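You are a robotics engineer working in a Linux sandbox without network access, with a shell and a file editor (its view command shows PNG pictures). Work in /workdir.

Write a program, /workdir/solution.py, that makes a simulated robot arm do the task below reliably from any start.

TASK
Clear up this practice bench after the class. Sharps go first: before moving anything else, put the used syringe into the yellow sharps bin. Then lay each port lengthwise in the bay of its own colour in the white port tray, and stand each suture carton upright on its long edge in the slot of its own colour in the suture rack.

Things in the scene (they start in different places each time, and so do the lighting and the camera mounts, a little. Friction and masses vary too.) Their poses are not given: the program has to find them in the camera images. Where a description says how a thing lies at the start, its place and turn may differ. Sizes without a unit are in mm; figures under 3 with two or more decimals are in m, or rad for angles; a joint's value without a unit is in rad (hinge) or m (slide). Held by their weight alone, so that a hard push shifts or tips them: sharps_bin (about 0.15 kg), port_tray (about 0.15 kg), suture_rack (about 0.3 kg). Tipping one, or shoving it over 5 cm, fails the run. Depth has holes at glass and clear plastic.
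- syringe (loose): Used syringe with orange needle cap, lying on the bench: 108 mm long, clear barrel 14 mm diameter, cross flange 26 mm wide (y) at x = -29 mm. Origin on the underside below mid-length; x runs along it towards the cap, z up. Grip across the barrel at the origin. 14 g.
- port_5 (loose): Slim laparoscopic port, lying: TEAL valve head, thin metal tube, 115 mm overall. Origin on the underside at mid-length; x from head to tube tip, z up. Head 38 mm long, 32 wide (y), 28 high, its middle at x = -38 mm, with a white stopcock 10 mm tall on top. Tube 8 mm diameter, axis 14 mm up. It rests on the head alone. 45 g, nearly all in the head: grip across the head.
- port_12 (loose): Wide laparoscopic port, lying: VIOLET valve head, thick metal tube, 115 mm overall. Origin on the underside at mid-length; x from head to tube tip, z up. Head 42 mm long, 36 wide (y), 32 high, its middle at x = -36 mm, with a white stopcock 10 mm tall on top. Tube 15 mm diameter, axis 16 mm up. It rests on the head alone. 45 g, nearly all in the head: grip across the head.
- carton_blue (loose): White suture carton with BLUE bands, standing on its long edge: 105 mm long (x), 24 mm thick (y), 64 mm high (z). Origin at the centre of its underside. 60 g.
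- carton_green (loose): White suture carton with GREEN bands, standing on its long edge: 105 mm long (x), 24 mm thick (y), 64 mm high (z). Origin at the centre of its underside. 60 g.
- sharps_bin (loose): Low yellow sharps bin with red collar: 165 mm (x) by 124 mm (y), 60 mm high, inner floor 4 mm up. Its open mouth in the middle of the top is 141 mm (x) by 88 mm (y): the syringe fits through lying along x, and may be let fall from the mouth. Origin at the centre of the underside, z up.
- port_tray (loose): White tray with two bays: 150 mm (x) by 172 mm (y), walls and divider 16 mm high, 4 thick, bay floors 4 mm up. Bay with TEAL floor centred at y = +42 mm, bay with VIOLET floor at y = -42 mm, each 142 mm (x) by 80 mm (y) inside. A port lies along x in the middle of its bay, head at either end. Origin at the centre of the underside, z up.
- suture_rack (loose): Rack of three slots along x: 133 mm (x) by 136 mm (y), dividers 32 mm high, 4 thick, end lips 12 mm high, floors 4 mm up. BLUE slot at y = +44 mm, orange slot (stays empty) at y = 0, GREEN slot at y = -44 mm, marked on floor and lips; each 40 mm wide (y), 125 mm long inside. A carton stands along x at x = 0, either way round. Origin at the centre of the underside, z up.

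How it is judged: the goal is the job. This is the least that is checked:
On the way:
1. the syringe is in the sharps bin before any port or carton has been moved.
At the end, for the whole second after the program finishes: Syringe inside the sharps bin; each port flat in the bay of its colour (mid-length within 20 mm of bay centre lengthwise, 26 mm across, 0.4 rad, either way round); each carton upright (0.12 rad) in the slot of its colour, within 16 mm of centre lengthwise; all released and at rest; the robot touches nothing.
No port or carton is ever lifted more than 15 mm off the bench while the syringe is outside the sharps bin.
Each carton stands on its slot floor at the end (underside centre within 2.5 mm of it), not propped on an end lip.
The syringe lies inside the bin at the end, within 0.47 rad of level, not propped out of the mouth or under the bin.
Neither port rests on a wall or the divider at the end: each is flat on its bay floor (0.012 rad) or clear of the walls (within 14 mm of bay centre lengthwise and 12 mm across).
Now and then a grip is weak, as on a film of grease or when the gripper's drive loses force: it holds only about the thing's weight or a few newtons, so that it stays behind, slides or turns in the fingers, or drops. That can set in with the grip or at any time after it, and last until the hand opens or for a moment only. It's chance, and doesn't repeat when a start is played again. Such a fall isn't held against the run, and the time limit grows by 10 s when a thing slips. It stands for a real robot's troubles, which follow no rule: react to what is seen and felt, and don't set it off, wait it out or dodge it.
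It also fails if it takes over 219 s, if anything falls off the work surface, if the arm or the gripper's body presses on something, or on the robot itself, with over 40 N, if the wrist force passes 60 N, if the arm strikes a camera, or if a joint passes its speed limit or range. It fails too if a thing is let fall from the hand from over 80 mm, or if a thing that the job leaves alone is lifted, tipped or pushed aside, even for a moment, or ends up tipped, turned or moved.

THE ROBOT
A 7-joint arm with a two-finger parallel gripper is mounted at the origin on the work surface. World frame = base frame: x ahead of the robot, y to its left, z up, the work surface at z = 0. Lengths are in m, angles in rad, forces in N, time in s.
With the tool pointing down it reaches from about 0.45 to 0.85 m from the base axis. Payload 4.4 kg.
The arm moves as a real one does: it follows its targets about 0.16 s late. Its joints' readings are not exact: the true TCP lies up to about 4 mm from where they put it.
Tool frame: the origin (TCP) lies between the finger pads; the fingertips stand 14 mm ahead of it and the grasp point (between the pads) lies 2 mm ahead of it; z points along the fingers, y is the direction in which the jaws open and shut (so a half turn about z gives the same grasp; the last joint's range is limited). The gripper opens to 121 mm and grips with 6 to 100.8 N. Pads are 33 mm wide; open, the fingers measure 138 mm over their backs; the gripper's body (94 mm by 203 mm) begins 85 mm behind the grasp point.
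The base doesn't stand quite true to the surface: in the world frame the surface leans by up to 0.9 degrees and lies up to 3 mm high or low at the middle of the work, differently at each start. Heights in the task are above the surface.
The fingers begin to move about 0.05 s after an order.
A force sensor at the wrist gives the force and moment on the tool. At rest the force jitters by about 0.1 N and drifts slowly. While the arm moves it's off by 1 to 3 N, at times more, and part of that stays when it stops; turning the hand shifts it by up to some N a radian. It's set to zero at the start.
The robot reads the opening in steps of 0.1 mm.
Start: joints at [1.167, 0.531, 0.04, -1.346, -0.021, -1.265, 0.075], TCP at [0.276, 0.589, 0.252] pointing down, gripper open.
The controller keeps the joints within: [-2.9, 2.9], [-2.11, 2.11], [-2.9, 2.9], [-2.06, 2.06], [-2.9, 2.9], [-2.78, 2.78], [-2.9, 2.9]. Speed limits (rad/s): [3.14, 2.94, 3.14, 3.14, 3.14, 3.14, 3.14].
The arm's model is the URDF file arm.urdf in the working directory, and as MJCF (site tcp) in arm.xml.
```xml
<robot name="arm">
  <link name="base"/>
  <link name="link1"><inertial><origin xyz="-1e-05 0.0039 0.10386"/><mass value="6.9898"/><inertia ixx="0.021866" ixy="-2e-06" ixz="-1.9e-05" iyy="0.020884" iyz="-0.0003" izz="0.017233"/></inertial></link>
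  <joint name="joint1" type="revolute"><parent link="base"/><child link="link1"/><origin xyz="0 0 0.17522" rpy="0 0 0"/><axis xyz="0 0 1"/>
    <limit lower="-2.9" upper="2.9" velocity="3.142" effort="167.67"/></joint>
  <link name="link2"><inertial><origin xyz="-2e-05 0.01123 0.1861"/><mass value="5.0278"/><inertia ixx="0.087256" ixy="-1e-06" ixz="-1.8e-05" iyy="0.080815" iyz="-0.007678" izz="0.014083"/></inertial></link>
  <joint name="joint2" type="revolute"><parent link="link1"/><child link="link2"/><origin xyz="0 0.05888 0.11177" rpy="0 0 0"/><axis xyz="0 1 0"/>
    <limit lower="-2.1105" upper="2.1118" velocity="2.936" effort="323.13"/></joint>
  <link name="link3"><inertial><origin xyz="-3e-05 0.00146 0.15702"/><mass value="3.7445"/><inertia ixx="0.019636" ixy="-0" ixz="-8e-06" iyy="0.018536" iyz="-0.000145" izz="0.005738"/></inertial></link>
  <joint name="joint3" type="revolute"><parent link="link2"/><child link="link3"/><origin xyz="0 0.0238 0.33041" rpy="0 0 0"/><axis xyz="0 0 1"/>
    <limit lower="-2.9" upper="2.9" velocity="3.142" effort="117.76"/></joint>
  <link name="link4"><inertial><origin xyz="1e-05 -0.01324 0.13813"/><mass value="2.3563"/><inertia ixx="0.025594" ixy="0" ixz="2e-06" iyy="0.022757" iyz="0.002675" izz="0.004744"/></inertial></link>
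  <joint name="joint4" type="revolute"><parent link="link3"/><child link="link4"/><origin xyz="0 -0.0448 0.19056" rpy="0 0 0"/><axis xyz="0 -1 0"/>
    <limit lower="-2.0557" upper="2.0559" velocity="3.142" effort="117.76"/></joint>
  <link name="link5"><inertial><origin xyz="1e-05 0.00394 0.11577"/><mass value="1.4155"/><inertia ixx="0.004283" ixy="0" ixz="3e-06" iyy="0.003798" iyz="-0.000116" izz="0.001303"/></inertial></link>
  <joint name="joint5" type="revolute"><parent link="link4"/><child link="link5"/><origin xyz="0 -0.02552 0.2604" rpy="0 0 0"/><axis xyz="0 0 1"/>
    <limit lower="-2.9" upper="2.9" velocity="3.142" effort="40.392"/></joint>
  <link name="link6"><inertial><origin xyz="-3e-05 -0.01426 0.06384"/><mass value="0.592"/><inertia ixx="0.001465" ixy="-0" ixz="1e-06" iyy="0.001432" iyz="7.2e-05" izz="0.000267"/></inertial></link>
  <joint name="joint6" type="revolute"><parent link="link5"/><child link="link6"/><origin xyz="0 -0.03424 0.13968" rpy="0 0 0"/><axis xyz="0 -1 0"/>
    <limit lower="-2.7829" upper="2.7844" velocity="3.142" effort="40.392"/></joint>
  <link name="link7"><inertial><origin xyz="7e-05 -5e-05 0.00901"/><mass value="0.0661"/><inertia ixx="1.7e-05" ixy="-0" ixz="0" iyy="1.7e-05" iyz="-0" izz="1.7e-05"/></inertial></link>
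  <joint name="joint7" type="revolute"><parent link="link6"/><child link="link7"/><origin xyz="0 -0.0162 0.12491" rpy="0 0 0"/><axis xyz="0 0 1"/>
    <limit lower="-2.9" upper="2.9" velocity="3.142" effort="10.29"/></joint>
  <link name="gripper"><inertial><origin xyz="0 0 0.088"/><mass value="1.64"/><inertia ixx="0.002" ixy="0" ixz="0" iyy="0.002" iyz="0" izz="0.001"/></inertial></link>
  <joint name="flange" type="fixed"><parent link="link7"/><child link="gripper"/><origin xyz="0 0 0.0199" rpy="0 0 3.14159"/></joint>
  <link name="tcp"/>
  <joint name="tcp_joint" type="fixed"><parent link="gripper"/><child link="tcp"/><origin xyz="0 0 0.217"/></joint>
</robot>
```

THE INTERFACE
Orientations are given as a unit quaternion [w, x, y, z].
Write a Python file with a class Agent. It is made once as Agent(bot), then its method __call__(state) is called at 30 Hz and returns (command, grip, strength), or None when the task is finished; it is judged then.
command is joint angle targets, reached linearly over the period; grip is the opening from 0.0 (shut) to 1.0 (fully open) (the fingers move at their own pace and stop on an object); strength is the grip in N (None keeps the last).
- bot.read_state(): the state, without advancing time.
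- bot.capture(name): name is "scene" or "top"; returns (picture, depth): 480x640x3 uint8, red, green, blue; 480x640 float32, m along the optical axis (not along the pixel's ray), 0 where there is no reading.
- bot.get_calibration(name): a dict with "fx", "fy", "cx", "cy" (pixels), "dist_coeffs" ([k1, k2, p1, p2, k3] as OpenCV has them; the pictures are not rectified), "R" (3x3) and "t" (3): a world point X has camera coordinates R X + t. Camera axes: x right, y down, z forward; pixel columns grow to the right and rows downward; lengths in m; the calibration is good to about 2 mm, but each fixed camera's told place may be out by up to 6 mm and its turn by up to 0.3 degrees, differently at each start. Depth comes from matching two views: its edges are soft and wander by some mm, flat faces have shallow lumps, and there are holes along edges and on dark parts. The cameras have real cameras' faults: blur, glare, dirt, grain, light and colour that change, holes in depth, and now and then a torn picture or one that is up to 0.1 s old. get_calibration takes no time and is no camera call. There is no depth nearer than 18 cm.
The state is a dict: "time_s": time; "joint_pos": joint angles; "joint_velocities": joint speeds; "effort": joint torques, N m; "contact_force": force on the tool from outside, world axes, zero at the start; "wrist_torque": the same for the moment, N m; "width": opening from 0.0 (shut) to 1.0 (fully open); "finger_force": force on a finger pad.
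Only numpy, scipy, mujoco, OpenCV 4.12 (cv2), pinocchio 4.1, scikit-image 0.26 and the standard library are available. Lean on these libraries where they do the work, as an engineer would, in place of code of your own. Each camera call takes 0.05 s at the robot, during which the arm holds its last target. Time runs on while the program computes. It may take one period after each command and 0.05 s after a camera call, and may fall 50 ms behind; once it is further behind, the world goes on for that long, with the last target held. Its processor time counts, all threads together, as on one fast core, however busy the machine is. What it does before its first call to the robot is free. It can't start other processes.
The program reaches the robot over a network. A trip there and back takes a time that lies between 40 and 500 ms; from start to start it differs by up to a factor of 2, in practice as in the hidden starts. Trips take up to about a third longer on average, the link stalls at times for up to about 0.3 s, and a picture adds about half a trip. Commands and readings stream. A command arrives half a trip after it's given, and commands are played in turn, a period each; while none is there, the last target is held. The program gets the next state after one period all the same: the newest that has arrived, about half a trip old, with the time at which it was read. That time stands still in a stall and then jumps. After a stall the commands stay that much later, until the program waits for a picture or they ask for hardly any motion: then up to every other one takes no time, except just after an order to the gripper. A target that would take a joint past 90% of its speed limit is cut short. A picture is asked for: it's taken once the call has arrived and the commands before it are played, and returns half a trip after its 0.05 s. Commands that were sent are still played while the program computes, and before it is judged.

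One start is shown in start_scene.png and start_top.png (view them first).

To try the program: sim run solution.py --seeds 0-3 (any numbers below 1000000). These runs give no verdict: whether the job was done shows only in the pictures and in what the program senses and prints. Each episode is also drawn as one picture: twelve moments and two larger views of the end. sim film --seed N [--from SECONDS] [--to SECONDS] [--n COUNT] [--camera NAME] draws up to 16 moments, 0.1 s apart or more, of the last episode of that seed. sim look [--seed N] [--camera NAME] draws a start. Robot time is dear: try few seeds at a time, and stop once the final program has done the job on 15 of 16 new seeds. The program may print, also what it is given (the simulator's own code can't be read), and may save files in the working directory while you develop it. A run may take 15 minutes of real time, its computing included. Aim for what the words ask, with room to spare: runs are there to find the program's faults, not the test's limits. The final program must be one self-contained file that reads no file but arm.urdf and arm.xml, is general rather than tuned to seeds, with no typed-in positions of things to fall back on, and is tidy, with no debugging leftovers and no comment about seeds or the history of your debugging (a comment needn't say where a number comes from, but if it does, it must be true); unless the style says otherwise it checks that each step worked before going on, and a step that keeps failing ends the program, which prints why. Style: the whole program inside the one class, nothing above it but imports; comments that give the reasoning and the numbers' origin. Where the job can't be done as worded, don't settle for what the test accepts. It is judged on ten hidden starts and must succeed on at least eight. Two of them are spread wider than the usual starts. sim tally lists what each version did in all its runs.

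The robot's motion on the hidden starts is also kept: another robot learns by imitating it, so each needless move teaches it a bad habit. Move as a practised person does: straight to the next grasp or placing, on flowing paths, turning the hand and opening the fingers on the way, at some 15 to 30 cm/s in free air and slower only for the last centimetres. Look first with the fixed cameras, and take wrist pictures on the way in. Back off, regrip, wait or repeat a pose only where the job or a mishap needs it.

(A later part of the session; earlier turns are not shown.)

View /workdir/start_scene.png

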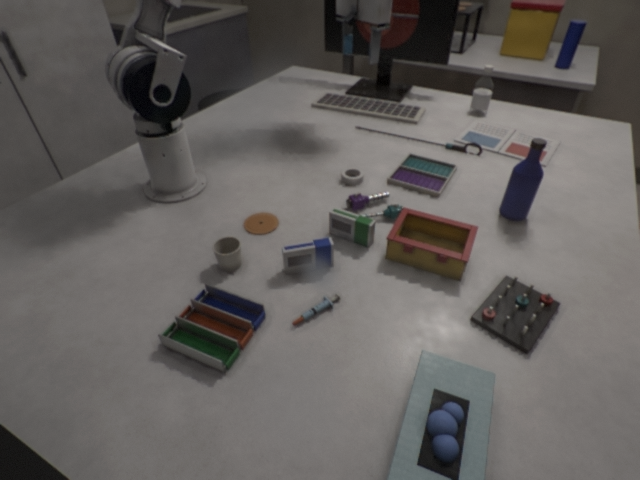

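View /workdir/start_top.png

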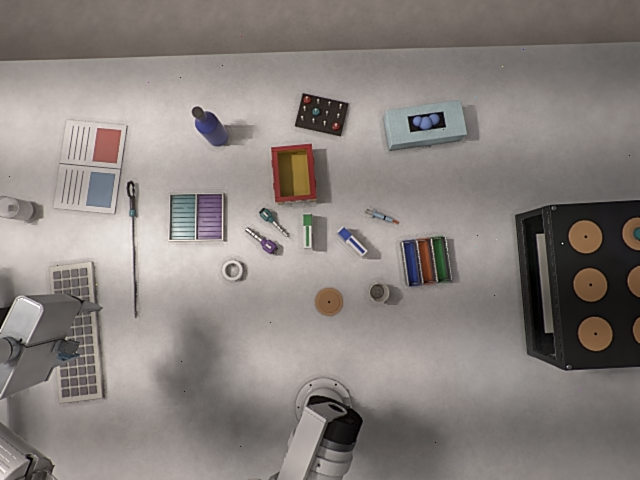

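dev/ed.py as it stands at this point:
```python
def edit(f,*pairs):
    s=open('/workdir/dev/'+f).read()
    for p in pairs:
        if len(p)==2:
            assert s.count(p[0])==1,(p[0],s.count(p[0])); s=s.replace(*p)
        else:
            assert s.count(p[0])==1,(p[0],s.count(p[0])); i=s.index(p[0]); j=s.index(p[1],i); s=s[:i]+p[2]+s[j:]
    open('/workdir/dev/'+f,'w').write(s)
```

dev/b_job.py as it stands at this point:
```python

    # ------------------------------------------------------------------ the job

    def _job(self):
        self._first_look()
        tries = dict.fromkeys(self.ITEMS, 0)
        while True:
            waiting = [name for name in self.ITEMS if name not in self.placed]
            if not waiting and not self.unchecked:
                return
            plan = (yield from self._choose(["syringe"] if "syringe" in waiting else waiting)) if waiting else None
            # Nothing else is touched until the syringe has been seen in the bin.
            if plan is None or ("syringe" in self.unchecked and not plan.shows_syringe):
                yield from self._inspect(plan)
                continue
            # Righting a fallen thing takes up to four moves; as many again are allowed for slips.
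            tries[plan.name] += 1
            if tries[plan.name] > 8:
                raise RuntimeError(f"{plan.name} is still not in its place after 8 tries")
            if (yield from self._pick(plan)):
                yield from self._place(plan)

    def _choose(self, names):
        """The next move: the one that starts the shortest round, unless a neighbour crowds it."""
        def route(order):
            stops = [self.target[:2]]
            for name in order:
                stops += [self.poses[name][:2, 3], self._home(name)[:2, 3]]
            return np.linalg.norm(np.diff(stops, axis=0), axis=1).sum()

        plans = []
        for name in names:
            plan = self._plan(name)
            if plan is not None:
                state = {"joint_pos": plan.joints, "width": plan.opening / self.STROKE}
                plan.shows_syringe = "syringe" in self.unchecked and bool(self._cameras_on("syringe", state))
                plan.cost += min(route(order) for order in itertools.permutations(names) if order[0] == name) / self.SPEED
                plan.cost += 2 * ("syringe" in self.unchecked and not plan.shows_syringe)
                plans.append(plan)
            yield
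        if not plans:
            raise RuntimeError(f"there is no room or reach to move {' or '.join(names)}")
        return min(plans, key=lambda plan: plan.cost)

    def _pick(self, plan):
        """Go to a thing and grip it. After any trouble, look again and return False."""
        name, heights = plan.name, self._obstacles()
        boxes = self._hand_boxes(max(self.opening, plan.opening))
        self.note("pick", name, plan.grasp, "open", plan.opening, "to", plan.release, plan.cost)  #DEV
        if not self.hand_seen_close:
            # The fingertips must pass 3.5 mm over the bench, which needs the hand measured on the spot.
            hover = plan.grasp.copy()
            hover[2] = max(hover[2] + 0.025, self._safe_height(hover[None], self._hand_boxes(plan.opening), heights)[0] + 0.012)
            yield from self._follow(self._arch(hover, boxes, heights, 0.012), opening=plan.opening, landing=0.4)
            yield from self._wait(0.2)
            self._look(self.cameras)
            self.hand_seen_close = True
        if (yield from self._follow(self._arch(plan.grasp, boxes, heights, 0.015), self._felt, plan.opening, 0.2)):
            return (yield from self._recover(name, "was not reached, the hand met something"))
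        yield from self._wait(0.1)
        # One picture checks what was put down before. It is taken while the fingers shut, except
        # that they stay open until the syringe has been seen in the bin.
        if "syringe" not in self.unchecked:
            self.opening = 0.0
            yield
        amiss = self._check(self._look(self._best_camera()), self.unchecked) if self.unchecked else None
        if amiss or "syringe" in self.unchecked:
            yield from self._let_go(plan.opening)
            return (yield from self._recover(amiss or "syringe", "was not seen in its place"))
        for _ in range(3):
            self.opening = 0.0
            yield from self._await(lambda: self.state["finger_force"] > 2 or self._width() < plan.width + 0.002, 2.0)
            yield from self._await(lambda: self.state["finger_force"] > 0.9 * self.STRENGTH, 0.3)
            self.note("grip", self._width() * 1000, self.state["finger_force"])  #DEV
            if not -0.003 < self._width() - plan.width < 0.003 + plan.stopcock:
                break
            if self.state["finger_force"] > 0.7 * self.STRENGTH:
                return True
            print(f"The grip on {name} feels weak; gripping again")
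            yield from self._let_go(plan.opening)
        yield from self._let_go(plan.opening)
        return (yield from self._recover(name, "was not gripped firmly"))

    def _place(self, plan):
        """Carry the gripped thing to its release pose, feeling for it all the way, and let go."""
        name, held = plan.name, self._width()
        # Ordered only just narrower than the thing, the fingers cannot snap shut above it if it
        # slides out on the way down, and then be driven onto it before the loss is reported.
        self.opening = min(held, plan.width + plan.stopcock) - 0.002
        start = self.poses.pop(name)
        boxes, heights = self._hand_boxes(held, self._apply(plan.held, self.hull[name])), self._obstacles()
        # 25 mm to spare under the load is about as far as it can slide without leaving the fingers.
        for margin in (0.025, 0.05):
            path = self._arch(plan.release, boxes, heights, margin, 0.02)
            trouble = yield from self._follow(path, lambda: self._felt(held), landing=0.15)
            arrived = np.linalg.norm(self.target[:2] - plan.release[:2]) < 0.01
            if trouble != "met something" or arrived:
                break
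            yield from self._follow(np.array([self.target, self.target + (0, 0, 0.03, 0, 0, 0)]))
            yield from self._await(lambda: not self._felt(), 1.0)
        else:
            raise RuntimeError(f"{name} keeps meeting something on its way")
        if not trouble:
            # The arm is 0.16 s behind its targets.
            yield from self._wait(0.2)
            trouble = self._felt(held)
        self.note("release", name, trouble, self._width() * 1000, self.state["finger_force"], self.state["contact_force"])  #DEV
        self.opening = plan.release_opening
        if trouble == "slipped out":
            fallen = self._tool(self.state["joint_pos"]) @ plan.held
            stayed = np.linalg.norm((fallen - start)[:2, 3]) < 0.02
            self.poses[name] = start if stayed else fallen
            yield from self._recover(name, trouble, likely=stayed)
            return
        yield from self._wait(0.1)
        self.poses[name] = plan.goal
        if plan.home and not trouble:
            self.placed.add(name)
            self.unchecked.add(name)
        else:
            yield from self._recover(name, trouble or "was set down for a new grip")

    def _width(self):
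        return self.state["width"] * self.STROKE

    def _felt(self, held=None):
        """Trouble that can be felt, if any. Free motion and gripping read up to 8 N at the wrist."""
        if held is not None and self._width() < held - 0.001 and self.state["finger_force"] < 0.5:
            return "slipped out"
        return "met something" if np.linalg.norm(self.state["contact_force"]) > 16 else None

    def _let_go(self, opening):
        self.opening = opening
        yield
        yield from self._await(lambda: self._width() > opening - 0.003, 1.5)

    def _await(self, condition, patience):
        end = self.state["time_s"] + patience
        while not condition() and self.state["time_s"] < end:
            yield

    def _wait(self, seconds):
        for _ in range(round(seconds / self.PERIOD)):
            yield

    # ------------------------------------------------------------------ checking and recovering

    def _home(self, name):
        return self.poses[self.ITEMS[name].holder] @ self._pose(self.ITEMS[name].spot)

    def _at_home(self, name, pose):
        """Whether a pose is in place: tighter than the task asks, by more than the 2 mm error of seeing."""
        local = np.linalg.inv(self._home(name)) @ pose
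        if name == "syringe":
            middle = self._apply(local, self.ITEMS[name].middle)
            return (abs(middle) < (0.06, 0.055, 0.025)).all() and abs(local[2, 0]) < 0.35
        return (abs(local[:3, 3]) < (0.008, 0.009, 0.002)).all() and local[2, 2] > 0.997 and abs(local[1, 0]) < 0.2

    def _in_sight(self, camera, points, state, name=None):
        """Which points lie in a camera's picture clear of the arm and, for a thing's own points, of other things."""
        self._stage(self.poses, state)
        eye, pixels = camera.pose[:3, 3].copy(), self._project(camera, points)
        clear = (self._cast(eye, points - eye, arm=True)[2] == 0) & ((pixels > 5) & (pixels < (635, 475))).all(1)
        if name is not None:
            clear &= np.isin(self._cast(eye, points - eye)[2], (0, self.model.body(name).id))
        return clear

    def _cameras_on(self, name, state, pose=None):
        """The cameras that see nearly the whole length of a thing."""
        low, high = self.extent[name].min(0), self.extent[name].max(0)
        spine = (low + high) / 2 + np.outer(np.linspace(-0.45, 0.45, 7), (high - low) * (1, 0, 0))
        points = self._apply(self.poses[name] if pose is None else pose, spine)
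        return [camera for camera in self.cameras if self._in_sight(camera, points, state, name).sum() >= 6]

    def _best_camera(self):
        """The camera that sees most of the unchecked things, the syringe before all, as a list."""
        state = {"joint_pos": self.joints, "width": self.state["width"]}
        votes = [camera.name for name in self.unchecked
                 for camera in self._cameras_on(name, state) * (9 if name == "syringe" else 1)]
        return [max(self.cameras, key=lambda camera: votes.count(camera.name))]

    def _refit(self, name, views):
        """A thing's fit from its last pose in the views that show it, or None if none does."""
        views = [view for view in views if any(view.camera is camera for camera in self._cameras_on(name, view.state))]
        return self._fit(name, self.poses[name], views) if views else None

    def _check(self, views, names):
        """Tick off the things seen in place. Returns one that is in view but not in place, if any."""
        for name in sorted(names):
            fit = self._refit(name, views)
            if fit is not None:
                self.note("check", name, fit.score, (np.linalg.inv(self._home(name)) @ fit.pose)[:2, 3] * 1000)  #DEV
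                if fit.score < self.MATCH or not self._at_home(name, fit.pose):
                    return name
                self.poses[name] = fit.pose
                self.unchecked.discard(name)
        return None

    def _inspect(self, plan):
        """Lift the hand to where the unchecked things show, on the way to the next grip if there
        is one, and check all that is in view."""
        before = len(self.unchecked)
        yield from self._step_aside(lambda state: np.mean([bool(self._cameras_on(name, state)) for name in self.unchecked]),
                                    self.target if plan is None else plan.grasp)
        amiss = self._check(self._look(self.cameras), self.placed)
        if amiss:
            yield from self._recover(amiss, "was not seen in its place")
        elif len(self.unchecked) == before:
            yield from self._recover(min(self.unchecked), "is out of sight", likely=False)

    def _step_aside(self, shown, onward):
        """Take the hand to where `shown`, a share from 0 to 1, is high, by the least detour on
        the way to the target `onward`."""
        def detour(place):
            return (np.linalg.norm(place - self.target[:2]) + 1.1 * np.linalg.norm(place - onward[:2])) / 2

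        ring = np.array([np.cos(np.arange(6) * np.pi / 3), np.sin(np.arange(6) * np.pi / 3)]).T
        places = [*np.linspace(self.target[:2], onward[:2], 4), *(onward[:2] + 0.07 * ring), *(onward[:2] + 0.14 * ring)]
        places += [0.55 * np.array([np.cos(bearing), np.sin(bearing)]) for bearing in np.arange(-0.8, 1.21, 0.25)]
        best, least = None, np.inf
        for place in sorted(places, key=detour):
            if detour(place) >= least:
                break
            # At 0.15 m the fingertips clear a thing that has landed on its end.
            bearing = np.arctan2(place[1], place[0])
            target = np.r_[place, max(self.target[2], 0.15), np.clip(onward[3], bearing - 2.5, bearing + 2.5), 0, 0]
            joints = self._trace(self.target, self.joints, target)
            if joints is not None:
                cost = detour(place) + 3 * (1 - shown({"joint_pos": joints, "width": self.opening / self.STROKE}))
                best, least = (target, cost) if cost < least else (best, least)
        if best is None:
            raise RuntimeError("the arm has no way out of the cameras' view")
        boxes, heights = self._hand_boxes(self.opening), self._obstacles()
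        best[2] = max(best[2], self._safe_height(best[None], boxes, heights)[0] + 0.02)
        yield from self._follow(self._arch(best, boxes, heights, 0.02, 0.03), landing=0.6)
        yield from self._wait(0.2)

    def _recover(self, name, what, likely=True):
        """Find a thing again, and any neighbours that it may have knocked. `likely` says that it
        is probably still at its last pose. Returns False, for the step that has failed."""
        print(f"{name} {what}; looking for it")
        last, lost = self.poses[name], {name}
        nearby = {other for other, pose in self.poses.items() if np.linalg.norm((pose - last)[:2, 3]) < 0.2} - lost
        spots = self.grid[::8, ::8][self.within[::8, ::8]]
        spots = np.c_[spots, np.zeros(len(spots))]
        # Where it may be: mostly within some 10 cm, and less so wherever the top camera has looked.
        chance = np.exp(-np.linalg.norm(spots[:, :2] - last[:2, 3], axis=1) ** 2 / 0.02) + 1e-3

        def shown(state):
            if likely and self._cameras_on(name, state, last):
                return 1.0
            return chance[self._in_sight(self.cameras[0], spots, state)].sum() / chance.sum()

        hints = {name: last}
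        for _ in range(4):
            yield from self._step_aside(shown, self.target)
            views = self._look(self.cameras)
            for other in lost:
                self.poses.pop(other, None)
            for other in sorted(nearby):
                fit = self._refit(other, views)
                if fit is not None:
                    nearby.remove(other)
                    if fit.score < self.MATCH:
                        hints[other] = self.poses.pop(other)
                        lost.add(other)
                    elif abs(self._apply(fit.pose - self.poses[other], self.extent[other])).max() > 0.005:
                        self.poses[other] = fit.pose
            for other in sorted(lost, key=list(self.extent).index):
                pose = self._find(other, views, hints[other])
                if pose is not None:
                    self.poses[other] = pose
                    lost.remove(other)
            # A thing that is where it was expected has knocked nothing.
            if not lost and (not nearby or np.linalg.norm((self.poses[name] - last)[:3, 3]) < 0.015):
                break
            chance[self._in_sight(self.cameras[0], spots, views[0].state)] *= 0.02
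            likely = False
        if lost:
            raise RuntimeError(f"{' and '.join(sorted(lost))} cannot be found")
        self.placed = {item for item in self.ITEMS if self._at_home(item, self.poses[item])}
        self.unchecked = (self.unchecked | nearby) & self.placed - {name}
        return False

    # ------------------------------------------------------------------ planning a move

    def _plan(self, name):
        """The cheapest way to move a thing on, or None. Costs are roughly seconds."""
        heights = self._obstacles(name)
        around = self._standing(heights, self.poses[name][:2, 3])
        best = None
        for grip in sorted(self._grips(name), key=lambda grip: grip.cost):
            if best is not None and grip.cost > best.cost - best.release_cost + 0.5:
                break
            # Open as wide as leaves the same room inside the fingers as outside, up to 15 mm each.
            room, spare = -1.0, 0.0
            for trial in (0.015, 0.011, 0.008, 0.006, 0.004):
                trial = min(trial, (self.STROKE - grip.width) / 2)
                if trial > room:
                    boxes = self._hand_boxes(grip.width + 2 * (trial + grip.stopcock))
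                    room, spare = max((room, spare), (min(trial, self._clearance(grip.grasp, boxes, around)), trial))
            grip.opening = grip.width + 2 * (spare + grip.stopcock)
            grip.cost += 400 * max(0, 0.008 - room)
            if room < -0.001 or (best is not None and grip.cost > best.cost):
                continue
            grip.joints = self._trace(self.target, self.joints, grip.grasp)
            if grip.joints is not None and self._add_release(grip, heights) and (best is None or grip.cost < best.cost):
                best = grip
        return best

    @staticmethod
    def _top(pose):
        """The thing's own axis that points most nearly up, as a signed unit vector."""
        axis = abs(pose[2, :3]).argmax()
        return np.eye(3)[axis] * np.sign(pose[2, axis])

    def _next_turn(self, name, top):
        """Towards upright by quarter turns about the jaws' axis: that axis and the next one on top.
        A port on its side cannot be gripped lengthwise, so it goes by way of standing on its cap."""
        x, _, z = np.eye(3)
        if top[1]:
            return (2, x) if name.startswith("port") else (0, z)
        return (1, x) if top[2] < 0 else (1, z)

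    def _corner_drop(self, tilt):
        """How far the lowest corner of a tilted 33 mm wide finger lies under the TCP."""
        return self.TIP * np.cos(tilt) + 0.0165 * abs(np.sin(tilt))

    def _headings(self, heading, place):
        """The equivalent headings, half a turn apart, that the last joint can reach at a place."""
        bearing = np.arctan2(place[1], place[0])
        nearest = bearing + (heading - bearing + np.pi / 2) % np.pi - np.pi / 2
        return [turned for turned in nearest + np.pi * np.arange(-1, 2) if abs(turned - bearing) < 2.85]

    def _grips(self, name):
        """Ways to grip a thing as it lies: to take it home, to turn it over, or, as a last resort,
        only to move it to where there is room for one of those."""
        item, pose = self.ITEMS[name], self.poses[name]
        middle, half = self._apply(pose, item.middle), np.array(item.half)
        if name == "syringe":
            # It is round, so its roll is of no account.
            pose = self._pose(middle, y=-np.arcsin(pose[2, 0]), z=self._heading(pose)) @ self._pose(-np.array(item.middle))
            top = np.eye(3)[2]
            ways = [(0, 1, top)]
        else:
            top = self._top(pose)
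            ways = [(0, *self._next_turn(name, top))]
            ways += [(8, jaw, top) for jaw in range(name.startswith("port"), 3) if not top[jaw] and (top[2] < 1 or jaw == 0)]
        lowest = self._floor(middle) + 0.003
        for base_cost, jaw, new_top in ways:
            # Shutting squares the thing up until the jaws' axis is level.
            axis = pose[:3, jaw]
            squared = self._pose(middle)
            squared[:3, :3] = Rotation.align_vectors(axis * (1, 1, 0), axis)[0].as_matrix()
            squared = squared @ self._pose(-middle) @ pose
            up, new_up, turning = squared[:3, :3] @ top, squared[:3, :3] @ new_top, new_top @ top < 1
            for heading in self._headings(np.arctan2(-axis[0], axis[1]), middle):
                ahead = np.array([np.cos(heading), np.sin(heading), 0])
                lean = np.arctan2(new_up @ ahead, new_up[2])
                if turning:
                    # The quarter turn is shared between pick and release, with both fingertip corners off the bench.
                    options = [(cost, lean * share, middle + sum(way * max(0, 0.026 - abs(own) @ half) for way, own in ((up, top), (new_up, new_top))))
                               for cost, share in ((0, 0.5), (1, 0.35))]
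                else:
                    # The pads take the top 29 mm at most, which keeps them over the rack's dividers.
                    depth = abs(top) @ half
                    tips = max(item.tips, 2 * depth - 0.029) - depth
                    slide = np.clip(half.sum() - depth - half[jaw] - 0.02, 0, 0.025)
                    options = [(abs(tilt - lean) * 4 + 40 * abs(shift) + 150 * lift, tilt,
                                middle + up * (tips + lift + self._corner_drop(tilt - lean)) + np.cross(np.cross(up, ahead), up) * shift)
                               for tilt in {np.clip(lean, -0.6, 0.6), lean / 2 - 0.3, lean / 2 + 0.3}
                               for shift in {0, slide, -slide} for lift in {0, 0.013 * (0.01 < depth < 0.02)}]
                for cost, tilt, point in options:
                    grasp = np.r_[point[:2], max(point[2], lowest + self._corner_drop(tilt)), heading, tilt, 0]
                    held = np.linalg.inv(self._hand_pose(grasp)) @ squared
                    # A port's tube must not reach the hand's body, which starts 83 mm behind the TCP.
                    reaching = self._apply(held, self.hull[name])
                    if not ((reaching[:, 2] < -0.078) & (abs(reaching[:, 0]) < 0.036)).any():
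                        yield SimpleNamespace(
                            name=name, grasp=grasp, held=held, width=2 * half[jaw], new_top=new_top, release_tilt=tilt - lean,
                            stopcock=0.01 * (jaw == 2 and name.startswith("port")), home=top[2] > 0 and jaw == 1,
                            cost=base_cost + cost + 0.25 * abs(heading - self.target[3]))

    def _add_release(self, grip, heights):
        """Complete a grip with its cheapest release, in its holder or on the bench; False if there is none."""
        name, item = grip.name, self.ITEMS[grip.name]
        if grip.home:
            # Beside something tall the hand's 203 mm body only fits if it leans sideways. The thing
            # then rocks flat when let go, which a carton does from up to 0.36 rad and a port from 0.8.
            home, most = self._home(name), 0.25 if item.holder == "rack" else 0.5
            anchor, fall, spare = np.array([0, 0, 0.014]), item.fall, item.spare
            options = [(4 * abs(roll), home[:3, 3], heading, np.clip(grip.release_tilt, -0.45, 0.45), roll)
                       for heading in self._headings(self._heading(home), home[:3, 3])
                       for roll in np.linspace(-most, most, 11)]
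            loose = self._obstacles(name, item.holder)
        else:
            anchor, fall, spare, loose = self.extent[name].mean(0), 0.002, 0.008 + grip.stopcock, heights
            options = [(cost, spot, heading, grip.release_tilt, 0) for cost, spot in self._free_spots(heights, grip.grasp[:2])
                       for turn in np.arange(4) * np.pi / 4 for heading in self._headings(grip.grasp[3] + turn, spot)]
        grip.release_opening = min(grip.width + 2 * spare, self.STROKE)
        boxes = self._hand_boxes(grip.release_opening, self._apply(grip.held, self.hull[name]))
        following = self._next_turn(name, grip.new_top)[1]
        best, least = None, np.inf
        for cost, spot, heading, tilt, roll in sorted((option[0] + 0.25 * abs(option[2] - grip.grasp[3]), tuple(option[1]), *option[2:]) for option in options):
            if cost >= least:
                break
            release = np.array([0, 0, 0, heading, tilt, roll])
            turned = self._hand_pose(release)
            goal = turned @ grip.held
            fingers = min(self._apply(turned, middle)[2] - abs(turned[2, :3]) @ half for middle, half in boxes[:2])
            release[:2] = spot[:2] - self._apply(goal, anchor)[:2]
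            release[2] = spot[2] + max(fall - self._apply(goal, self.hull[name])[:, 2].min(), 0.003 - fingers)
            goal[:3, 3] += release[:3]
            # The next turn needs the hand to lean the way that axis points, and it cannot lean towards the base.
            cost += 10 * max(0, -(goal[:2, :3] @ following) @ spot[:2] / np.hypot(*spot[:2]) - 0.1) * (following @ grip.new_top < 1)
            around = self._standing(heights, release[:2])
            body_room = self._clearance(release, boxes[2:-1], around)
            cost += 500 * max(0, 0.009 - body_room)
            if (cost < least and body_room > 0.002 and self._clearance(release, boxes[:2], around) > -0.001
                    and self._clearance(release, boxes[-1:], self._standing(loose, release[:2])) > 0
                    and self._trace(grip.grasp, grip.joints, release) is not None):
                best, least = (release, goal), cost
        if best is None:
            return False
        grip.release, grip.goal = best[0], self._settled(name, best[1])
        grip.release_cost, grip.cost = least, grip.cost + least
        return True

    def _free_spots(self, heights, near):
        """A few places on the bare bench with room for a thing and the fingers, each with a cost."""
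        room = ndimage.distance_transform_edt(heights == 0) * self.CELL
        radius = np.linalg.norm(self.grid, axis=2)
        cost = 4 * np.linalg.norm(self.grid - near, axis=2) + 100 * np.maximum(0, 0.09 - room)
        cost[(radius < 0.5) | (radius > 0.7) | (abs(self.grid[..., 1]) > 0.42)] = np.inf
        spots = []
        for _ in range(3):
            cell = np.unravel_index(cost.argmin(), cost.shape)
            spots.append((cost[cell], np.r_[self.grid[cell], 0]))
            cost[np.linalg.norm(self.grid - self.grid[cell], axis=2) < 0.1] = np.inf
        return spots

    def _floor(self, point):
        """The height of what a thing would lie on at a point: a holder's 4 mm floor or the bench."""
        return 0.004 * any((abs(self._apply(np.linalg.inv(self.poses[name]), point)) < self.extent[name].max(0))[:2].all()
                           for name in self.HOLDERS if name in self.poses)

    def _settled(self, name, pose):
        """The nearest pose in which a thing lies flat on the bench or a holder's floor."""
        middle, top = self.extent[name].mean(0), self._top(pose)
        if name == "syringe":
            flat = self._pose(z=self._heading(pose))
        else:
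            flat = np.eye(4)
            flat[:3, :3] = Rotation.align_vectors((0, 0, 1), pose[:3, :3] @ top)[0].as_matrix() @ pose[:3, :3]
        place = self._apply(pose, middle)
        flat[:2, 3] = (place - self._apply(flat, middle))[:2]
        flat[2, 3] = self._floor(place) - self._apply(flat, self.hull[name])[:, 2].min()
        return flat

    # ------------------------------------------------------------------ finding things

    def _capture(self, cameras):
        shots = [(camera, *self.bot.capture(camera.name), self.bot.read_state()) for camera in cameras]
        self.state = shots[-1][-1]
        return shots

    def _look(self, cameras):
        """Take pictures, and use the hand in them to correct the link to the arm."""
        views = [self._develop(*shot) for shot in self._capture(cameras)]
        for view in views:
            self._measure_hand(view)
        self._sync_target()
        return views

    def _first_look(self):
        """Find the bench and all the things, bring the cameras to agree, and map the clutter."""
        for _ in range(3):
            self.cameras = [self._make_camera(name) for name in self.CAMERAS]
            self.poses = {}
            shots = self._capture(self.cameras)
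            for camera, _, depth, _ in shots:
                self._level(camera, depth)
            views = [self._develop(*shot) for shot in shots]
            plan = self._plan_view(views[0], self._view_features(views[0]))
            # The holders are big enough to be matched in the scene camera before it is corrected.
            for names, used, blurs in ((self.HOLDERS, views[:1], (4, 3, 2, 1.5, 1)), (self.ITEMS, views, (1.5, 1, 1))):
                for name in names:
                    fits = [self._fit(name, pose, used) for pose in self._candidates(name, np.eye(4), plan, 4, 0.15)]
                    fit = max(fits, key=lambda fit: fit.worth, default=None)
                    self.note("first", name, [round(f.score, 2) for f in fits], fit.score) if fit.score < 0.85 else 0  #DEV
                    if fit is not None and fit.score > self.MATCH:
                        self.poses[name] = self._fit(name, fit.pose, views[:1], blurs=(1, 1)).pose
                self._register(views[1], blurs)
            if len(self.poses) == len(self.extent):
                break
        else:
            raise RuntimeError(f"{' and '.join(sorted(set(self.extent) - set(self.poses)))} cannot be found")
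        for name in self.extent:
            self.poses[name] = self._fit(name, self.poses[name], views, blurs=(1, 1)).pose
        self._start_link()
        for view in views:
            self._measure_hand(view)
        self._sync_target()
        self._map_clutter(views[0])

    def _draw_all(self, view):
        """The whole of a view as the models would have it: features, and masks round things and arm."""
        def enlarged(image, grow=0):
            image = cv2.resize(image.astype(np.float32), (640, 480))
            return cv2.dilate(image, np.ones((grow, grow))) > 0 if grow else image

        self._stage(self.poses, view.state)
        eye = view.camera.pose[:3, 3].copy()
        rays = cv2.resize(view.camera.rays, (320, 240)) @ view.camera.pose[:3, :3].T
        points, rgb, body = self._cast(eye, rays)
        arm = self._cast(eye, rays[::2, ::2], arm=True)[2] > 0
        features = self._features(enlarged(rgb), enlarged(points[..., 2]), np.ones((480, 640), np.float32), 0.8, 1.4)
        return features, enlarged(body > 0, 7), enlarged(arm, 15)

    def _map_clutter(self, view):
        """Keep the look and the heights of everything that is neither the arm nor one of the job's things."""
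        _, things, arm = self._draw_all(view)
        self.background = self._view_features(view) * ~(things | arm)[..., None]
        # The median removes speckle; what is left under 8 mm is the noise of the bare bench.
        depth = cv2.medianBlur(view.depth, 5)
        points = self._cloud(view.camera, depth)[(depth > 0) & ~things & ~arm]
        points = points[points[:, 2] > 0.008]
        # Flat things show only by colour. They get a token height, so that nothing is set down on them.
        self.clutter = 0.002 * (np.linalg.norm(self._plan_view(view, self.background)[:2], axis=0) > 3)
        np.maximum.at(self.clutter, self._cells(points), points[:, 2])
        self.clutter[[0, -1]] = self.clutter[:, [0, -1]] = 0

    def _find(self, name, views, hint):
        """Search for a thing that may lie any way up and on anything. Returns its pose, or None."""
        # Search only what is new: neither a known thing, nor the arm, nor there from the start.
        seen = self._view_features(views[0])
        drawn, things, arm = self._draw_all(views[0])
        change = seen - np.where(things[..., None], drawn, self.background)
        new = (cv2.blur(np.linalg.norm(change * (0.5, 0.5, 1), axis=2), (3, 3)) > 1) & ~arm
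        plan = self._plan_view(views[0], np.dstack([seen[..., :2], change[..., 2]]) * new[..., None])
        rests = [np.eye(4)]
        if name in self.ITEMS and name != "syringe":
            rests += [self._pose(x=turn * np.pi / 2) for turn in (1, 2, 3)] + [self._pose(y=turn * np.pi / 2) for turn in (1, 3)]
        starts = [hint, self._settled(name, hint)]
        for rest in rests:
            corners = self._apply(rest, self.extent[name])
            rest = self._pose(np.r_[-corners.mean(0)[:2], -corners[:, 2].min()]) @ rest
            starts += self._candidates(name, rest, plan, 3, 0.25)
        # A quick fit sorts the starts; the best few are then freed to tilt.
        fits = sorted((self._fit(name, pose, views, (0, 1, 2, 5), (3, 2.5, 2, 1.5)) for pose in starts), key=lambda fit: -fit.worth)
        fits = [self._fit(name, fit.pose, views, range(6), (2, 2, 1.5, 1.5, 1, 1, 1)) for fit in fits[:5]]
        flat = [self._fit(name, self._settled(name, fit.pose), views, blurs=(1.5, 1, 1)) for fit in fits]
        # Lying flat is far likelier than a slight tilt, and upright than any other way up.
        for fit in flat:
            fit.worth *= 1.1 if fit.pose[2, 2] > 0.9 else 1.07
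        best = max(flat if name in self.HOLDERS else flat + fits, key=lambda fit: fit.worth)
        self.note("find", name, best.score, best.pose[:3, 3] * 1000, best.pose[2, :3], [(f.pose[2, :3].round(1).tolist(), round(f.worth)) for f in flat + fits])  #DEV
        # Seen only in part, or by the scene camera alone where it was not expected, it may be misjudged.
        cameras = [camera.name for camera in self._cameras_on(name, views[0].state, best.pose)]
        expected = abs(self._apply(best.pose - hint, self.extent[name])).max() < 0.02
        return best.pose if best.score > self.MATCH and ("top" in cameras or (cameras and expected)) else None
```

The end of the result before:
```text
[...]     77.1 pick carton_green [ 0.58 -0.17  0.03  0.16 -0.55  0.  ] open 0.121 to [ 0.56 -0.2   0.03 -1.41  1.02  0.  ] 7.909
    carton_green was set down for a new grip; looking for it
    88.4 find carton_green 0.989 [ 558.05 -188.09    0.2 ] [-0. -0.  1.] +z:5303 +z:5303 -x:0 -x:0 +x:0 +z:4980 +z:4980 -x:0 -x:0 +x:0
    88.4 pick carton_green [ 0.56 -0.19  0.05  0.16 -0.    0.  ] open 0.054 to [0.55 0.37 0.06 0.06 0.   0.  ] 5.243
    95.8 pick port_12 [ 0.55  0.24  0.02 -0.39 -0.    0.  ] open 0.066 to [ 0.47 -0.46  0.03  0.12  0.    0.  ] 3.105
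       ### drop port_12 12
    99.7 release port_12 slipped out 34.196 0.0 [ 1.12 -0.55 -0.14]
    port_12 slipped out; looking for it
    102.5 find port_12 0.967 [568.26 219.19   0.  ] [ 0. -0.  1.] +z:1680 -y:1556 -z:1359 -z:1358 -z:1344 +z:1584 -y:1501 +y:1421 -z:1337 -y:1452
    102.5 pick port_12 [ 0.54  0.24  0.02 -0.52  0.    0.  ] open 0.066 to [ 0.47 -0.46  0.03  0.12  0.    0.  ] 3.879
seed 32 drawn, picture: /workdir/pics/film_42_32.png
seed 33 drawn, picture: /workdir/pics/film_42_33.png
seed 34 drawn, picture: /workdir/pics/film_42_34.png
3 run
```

```bash
cd /workdir && cat dev/trace.py dev/replay.py; python dev/trace.py 32 34.8 37 2; sim tally | tail -3
```

View /workdir/pics/film_42_33.png

```text
import pickle,sys,numpy as np
np.set_printoptions(precision=2,suppress=True,linewidth=200)
d=pickle.load(open(f'data/r{sys.argv[1]}.pkl','rb')); a,b=float(sys.argv[2]),float(sys.argv[3])
for st,t,o,q in d['log'][::int(sys.argv[4]) if len(sys.argv)>4 else 2]:
    if a<=st['time_s']<=b: print('%.2f'%st['time_s'],t[:3]*1000,t[3:],'o %.0f w %.1f f %.2f'%(o*1000,st['width']*121,st['finger_force']),st['contact_force'],st['wrist_torque'])
import sys; sys.path.insert(0,'dev'); args=sys.argv[1:]; sys.argv=['',0,0]
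from fake import *
def unpack(d):
    for s in d['shots']: s['shots']=[x if x[1].ndim==3 else (x[0],cv2.imdecode(x[1],1),x[2].astype('f4')/1e4,x[3]) for x in s['shots']]
def setup(sd):
    d=pickle.load(open(f'data/r{sd}.pkl','rb')); unpack(d); f=d['shots'][0]['shots']
    b=Bot(dict(cal=d['cal'],state=f[0][3],**{x[0]:[x[1:3]] for x in f})); a=Agent(b); a.state=b.st; a.joints=b.st['joint_pos']; a.note=lambda *x:print('   ',*x) if x[0] in('find','first','sides') else 0
    a._first_look(); return a,d
def views(a,d,k):
    sh=d['shots'][k]; a.poses=dict(sh['poses']); a.link=sh['link'].copy(); a._correct_link(np.zeros(14),[0],[1])
    return [a._develop(next(c for c in a.cameras if c.name==x[0]),*x[1:]) for x in sh['shots']]
def show(a,V,name,pose):
    col=[]
    for v in V:
        c=a._apply(pose,a.extent[name].mean(0)); u=a._project(v.camera,c[None])[0]; w=.1*390/np.linalg.norm(c-v.camera.pose[:3,3])
        x,y=np.meshgrid(np.linspace(-w,w,300)+u[0],np.linspace(-w,w,300)+u[1]); x=x.astype('f4'); y=y.astype('f4')
        o=cv2.remap(v.rgb,x,y,cv2.INTER_CUBIC); rays=cv2.remap(v.camera.rays,x,y,cv2.INTER_LINEAR,borderMode=cv2.BORDER_REPLICATE)@v.camera.pose[:3,:3].T
        a._stage({**a.poses,name:pose}); pts,rgb,b=a._cast(v.camera.pose[:3,3].copy(),rays); own=b==a.model.body(name).id
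        e=cv2.Canny((rgb*150*own[...,None]+100*own[...,None]).astype('u1'),30,30)>0
        o=np.clip(o[...,::-1]*200,0,255).astype('u1'); o[e]=o[e]*.4+[0,150,150]; col.append(o)
    return np.vstack(col)
def plan(a,d,k,name):
    a.joints=d['shots'][k]['shots'][0][3]['joint_pos']; a.target=None; a._sync_target(); t=time.time(); p=a._plan(name)
    print('      plan %.2f s'%(time.time()-t),None if p is None else (p.grasp,round(p.width,3),round(p.opening,3),p.release,p.new_top,round(p.cost,1)))
if __name__=='__main__':
    ims=[]
    for sd in args:
        a,d=setup(sd); done=set()
        for t,n in d['notes']:
            if n[0]!='find': continue
            k=max(i for i,s in enumerate(d['shots']) if s['shots'][-1][3]['time_s']<=t+1e-6); V=views(a,d,k); name=n[1]
            hint=a.poses.get(name)
            if hint is None: hint=a.poses[name]=last
            last=hint
            print(sd,k,'was',round(n[2],2),n[3]); t0=time.time(); p=a._find(name,V); print('      ->',p is not None,'%.2f s'%(time.time()-t0)); plan(a,d,k,name) if p is not None and name in a.ITEMS else 0
            im=show(a,V,name,hint if p is None else p); cv2.putText(im,f'{sd}/{k} {name} {"" if p is not None else "NONE"}',(3,15),0,.5,(0,0,255),1); ims.append(im)
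    ims+=[ims[0]*0]*(-len(ims)%7); cv2.imwrite('pics/v.png',np.vstack([np.hstack(ims[i:i+7]) for i in range(0,len(ims),7)]))
34.84 [455.43 428.59  70.41] [0. 0. 0.] o 22 w 23.9 f 12.00 [-0.42  2.14 -0.4 ] [0.07 0.01 0.  ]
34.91 [455.43 428.59  66.34] [0. 0. 0.] o 22 w 23.9 f 12.00 [ 0.2   1.31 -0.13] [ 0.06 -0.01  0.  ]
34.98 [455.43 428.59  62.94] [0. 0. 0.] o 22 w 23.9 f 12.00 [-0.77  0.92 -0.98] [ 0.02 -0.03  0.01]
35.04 [455.43 428.59  60.21] [0. 0. 0.] o 22 w 23.9 f 12.00 [ 0.18  0.23 -1.38] [-0.03 -0.01  0.  ]
35.11 [455.43 428.59  58.23] [0. 0. 0.] o 22 w 23.9 f 12.00 [-0.48  0.66 -0.57] [-0.02 -0.02  0.02]
35.17 [455.43 428.59  57.04] [0. 0. 0.] o 22 w 23.9 f 12.00 [-0.57  0.04 -0.95] [-0.01 -0.01  0.  ]
35.24 [455.43 428.59  56.23] [0. 0. 0.] o 22 w 23.9 f 12.00 [-0.34  0.64 -0.45] [-0.01 -0.01 -0.  ]
35.31 [455.43 428.59  55.78] [0. 0. 0.] o 22 w 23.9 f 12.00 [ 0.15  1.14 -0.62] [-0.01 -0.01  0.  ]
35.37 [455.43 428.59  55.7 ] [0. 0. 0.] o 22 w 23.9 f 12.00 [-0.47  1.03 -0.93] [-0.01  0.    0.  ]
35.43 [455.43 428.59  55.7 ] [0. 0. 0.] o 22 w 23.9 f 12.00 [-0.41  1.03 -0.26] [-0.01 -0.01  0.  ]
35.50 [455.43 428.59  55.7 ] [0. 0. 0.] o 22 w 23.9 f 12.00 [-0.63  1.22 -0.63] [-0.02 -0.01 -0.  ]
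35.56 [455.43 428.59  55.7 ] [0. 0. 0.] o 22 w 23.9 f 12.00 [-0.63  0.5  -0.61] [-0.02 -0.01  0.02]
35.64 [455.43 428.59  55.7 ] [0. 0. 0.] o 52 w 23.9 f 12.00 [-4.7  -1.35 17.1 ] [-0.45  0.86 -0.03]
35.70 [455.43 428.59  55.7 ] [0. 0. 0.] o 52 w 23.9 f 12.00 [-4.41 -1.64 17.47] [-0.55  0.77 -0.04]
35.75 [455.43 428.59  55.7 ] [0. 0. 0.] o 52 w 23.9 f 12.00 [-4.75 -1.83 17.84] [-0.65  0.86 -0.05]
35.84 [455.43 428.59  55.94] [0. 0. 0.] o 52 w 23.9 f 12.00 [-4.78 -2.07 18.15] [-0.73  0.92 -0.06]
35.90 [455.43 428.59  56.33] [0. 0. 0.] o 52 w 25.1 f 0.00 [-0.51  0.87 -1.37] [ 0.   -0.04  0.  ]
35.96 [455.43 428.59  58.19] [0. 0. 0.] o 52 w 31.7 f 0.00 [-0.21  0.89  0.37] [ 0.   -0.03  0.01]
36.03 [455.43 428.59  62.72] [0. 0. 0.] o 52 w 43.1 f 0.00 [-0.61  0.4  -0.36] [-0.02 -0.    0.01]
36.10 [455.43 428.59  70.47] [0. 0. 0.] o 52 w 49.8 f 0.00 [-0.81  0.67  0.03] [-0.02 -0.01  0.  ]
36.17 [455.43 428.59  81.36] [0. 0. 0.] o 52 w 51.5 f 0.00 [-0.61  0.67  0.17] [-0.01 -0.01  0.01]
36.23 [455.43 428.59  95.15] [0. 0. 0.] o 52 w 51.8 f 0.00 [-0.54  0.61  0.01] [-0. -0.  0.]
36.31 [455.43 428.59 110.03] [0. 0. 0.] o 52 w 51.9 f 0.00 [-0.5   0.94 -0.63] [ 0.   -0.04 -0.01]
36.36 [455.43 428.59 123.19] [0. 0. 0.] o 52 w 52.0 f 0.00 [-0.96  1.22 -1.04] [-0.03  0.01 -0.01]
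36.42 [455.43 428.59 133.71] [0. 0. 0.] o 52 w 52.0 f 0.00 [-1.    0.75 -0.82] [-0.03  0.    0.01]
36.51 [455.43 428.59 141.55] [0. 0. 0.] o 52 w 52.0 f 0.00 [-1.02 -0.29  0.22] [-0.02 -0.03  0.02]
36.57 [455.43 428.59 146.61] [0. 0. 0.] o 52 w 52.0 f 0.00 [-0.48  0.93  0.68] [-0.01 -0.01  0.01]
36.64 [455.43 428.59 149.11] [0. 0. 0.] o 52 w 52.0 f 0.00 [-0.94  1.11  1.29] [-0.02 -0.    0.  ]
36.71 [455.43 428.59 149.92] [0. 0. 0.] o 52 w 52.0 f 0.00 [-0.79  0.65  1.54] [-0.02 -0.02 -0.  ]
36.77 [455.43 428.59 150.  ] [0. 0. 0.] o 52 w 52.0 f 0.00 [-0.32  0.98  1.04] [-0.01 -0.01  0.01]
36.83 [455.43 428.59 150.  ] [0. 0. 0.] o 52 w 52.0 f 0.00 [-1.13  0.51  1.63] [-0.01 -0.01  0.01]
36.90 [455.43 428.59 150.  ] [0. 0. 0.] o 52 w 52.0 f 0.00 [0.02 0.75 1.37] [-0.03 -0.01  0.01]
36.97 [455.14 428.69 149.96] [ 0.  0. -0.] o 52 w 52.0 f 0.00 [-0.4   0.67  1.08] [-0.01 -0.    0.02]
version 9, dev/dbg.py: 2 runs, on seeds 30-31; peak wrist force 6 N, highest fall 5 mm, largest shift of a thing to be left alone 0 mm
version 10, dev/dbg.py: 3 runs, on seeds 32-34; peak wrist force 19 N, highest fall 71 mm, largest shift of a thing to be left alone 0 mm
The program as it stands hasn't run.
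```

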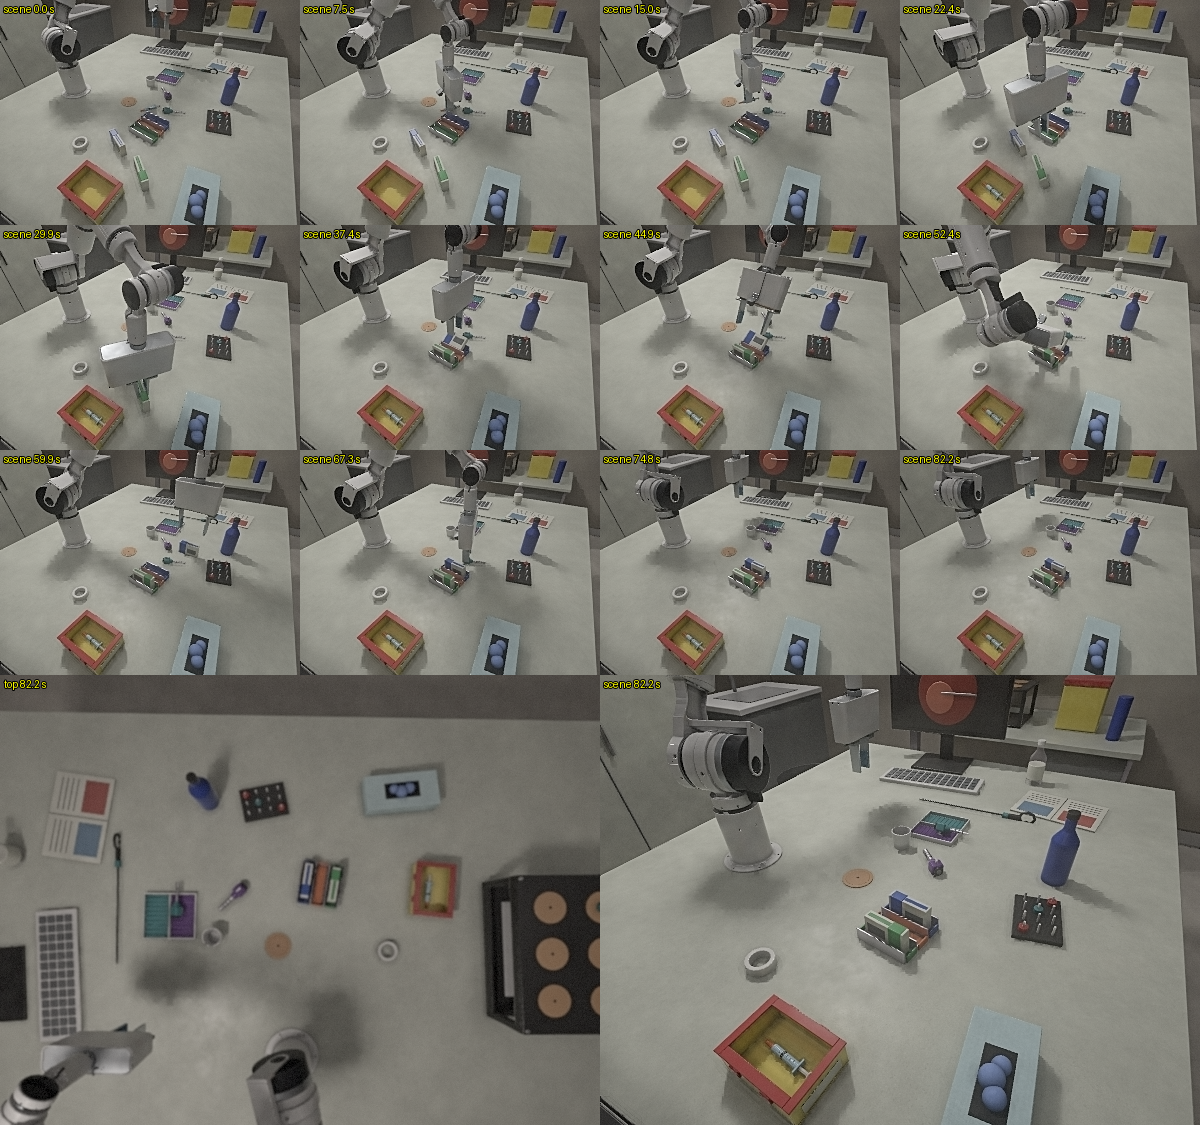

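```bash
cd /workdir && python - <<'E'
import sys; sys.path.insert(0,'dev')
from ed import edit
edit('b_job.py',('''            clear &= np.isin(self._cast(eye, points - eye)[2], (0, self.model.body(thing[0]).id))
''','''            met, _, body = self._cast(eye, points - eye)
            clear &= (body == self.model.body(thing[0]).id) | (met[:, 2] < points[:, 2])
'''),
('''        # 25 mm to spare under''','''
        def watch():
            # Touching down within 4 mm of the planned height is no trouble.
            down = np.linalg.norm(self._tool(self.state["joint_pos"])[:3, 3] - plan.release[:3]) < 0.004
            return "slipped out" if self._lost(held) else "met something" if self._pressed() and not down else None

        # 25 mm to spare under'''),
('lambda: self._felt(held), landing=0.15','watch, landing=0.15'),
('lambda: not self._felt(), 1.0','lambda: not self._pressed(), 1.0'),
('trouble = self._felt(held)','trouble = watch()'),
('    def _felt(self','    def _let_go','''    def _lost(self, held):
        """Whether the fingers have closed on nothing, from holding a thing of this width."""
        return self._width() < held - 0.001 and self.state["finger_force"] < 0.5

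    def _pressed(self):
        """Whether the hand has met something. Free motion and gripping read up to 8 N at the wrist."""
        return np.linalg.norm(self.state["contact_force"]) > 16

'''),
('''        if (yield from self._follow(self._arch(plan.grasp, boxes, heights, 0.015), self._felt, plan.opening, 0.2)):
''','''        # Readings come late: while they still show the last grip, any force belongs to the last placing.
        if (yield from self._follow(self._arch(plan.grasp, boxes, heights, 0.015),
                                    lambda: self._pressed() and self.state["finger_force"] < self.STRENGTH / 2,
                                    plan.opening, 0.2)):
'''))
E
grep -n "_felt\|def _let_go" dev/*.py; python dev/replay.py 33; rm -f data/g_*
```

```text
dev/b_job.py:154:    def _let_go(self, opening):
dev/dbg.py:171:        if (yield from self._follow(self._arch(plan.grasp, boxes, heights, 0.015), self._felt, plan.opening, 0.2)):
dev/dbg.py:210:            trouble = yield from self._follow(path, lambda: self._felt(held), landing=0.15)
dev/dbg.py:215:            yield from self._await(lambda: not self._felt(), 1.0)
dev/dbg.py:221:            trouble = self._felt(held)
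dev/dbg.py:244:    def _felt(self, held=None):
dev/dbg.py:250:    def _let_go(self, opening):
dev/full.py:171:        if (yield from self._follow(self._arch(plan.grasp, boxes, heights, 0.015), self._felt, plan.opening, 0.2)):
dev/full.py:210:            trouble = yield from self._follow(path, lambda: self._felt(held), landing=0.15)
dev/full.py:215:            yield from self._await(lambda: not self._felt(), 1.0)
dev/full.py:221:            trouble = self._felt(held)
dev/full.py:244:    def _felt(self, held=None):
dev/full.py:250:    def _let_go(self, opening):
/workdir/data/g_1799220033598738.pkl
33 2 was 0.93 [482.45  45.3    0.2 ]
    find syringe 0.9308031960655178 [482.46  45.27   0.2 ] [0. 0. 1.] +z:439 +z:158 +z:0 +z:0 +z:394 +z:146 +y:0 +y:0
      -> True 0.26 s
      plan 0.02 s (array([0.48, 0.04, 0.02, 0.9 , 0.  , 0.  ]), np.float64(0.014), np.float64(0.044), array([ 0.53, -0.44,  0.04, -0.08,  0.  ,  0.  ]), array([0., 0., 1.]), np.float64(0.3))
33 4 was 0.99 [ 644.33 -297.26    0.2 ]
    sides [([0.0, -0.0, 1.0], 5531), ([0.0, 0.0, -1.0], 5227)]
    find carton_green 0.9866090336959239 [ 644.35 -297.24    0.2 ] [ 0. -0.  1.] +z:5810 -z:5386 +z:4464 +x:1457 +z:4464 +z:5432 -z:5040 +z:4179 +x:1271 +z:3728
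      -> True 0.79 s
      plan 0.01 s (array([ 0.64, -0.3 ,  0.05, -0.72,  0.  ,  0.  ]), np.float64(0.024), np.float64(0.054), array([ 0.55, -0.12,  0.06, -0.14,  0.  ,  0.  ]), array([0., 0., 1.]), np.float64(0.3))
33 6 was 0.98 [549.58 -51.03  25.49]
    sides [([-0.0, 0.9, 0.5], 8090), ([-0.0, -0.9, -0.5], 8066)]
    find carton_blue 0.9828413284598773 [549.66 -51.03  25.54] [-0.01  0.87  0.49] +y:3308 +y:3381 -y:3397 -y:3298 -y:3310 +y:7931 +y:7808 -y:7678 -y:7909 -y:7542
      -> True 0.91 s
      plan 0.04 s (array([ 0.55, -0.03,  0.05,  1.42,  0.53,  0.  ]), np.float64(0.105), np.float64(0.121), array([ 0.51, -0.25,  0.03,  1.42, -0.53,  0.  ]), array([0., 0., 1.]), np.float64(1.6))
33 7 was 0.99 [556.98   5.43  55.79]
    sides [([-0.0, 0.9, 0.5], 4820), ([-0.0, -0.9, -0.5], 4821)]
    find carton_blue 0.9883664086593916 [557.09   5.52  55.88] [-0.   -0.89 -0.46] +y:1850 +y:1874 +z:0 -z:0 -z:0 +y:4750 +y:4744 +z:0 -z:0 -z:0
      -> True 0.38 s
      plan 0.09 s (array([ 0.55, -0.03,  0.05, -1.67,  1.03,  0.  ]), np.float64(0.105), np.float64(0.121), array([ 0.64,  0.2 ,  0.03, -1.67, -1.03,  0.  ]), array([0., 0., 1.]), np.float64(4.3))
33 9 was 0.98 [643.61 188.95   0.2 ]
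    sides [([-0.0, -0.0, 1.0], 4224), ([-0.0, 0.0, -1.0], 3973)]
    find carton_blue 0.977972395242575 [643.74 188.93   0.2 ] [-0. -0.  1.] +z:4397 +z:4397 +z:4397 -z:4092 +z:2317 +z:4209 +z:4209 +z:4209 -z:3865 +z:2260
      -> True 0.52 s
      plan 0.01 s (array([ 0.64,  0.19,  0.05, -0.11, -0.  ,  0.  ]), np.float64(0.024), np.float64(0.054), array([ 0.56, -0.03,  0.06, -0.14,  0.  ,  0.  ]), array([0., 0., 1.]), np.float64(0.4))
33 11 was 0.96 [489.47 392.89  36.24]
    sides [([0.0, 0.6, -0.8], 1305), ([-0.0, -0.6, -0.8], 1196), ([0.0, -0.0, 1.0], 1063), ([0.0, 1.0, 0.0], 1240)]
    find port_5 0.9584544830560386 [489.46 392.9   36.24] [ 0.   0.6 -0.8] -z:1350 -z:1261 +y:1022 -y:1085 -y:1227 -z:1254 -z:1163 +y:975 -y:1039 -y:1052
      -> True 0.62 s
      plan 0.07 s (array([0.46, 0.38, 0.04, 0.03, 0.79, 0.  ]), np.float64(0.032), np.float64(0.082), array([ 0.59,  0.36,  0.03, -0.76, -0.79,  0.  ]), array([1., 0., 0.]), np.float64(1.6))
33 12 was 0.95 [489.45 392.55  36.24]
    sides [([-0.0, 0.6, -0.8], 1371), ([-0.0, -0.6, -0.8], 1277), ([0.0, 0.0, 1.0], 1147), ([0.0, 1.0, 0.0], 1316)]
    find port_5 0.9561335531520706 [489.4  392.39  36.24] [-0.   0.6 -0.8] -z:1408 -z:1317 +y:1362 -z:1310 -y:1325 -z:1346 -z:1234 +y:1288 -y:1283 -y:1139
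      -> True 0.63 s
      plan 0.03 s (array([0.46, 0.38, 0.04, 0.  , 0.79, 0.  ]), np.float64(0.032), np.float64(0.074), array([ 0.59,  0.36,  0.03, -0.79, -0.79,  0.  ]), array([1., 0., 0.]), np.float64(0.8))
33 13 was 0.96 [489.98 391.95  36.24]
    sides [([0.0, 0.6, -0.8], 1390), ([0.0, -0.6, -0.8], 1288), ([0.0, -0.0, 1.0], 1126), ([0.0, 1.0, 0.0], 1309)]
    find port_5 0.9605260210070387 [489.98 391.87  36.24] [ 0.   0.6 -0.8] -z:1433 -z:1431 -z:1341 +y:1373 -y:1320 -z:1349 -z:1274 -y:1289 +y:1291 -y:1112
      -> True 0.63 s
      plan 0.03 s (array([ 0.46,  0.38,  0.04, -0.01,  0.79,  0.  ]), np.float64(0.032), np.float64(0.074), array([ 0.59,  0.34,  0.03,  0.77, -0.79,  0.  ]), array([1., 0., 0.]), np.float64(0.8))
33 14 was 0.97 [489.93 392.13  36.24]
    sides [([0.0, 0.6, -0.8], 1440), ([0.0, -0.6, -0.8], 1334), ([0.0, 0.0, 1.0], 1162), ([0.0, 1.0, -0.0], 1344)]
    find port_5 0.9680473178532341 [489.9  392.11  36.24] [ 0.   0.6 -0.8] -z:1496 +y:1415 -z:1408 -z:1411 +z:1180 -z:1413 +y:1326 -z:1331 -y:1338 +z:1189
      -> True 0.63 s
      plan 0.03 s (array([ 0.46,  0.38,  0.04, -0.  ,  0.79,  0.  ]), np.float64(0.032), np.float64(0.074), array([ 0.59,  0.36,  0.03, -0.79, -0.79,  0.  ]), array([1., 0., 0.]), np.float64(0.8))
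```

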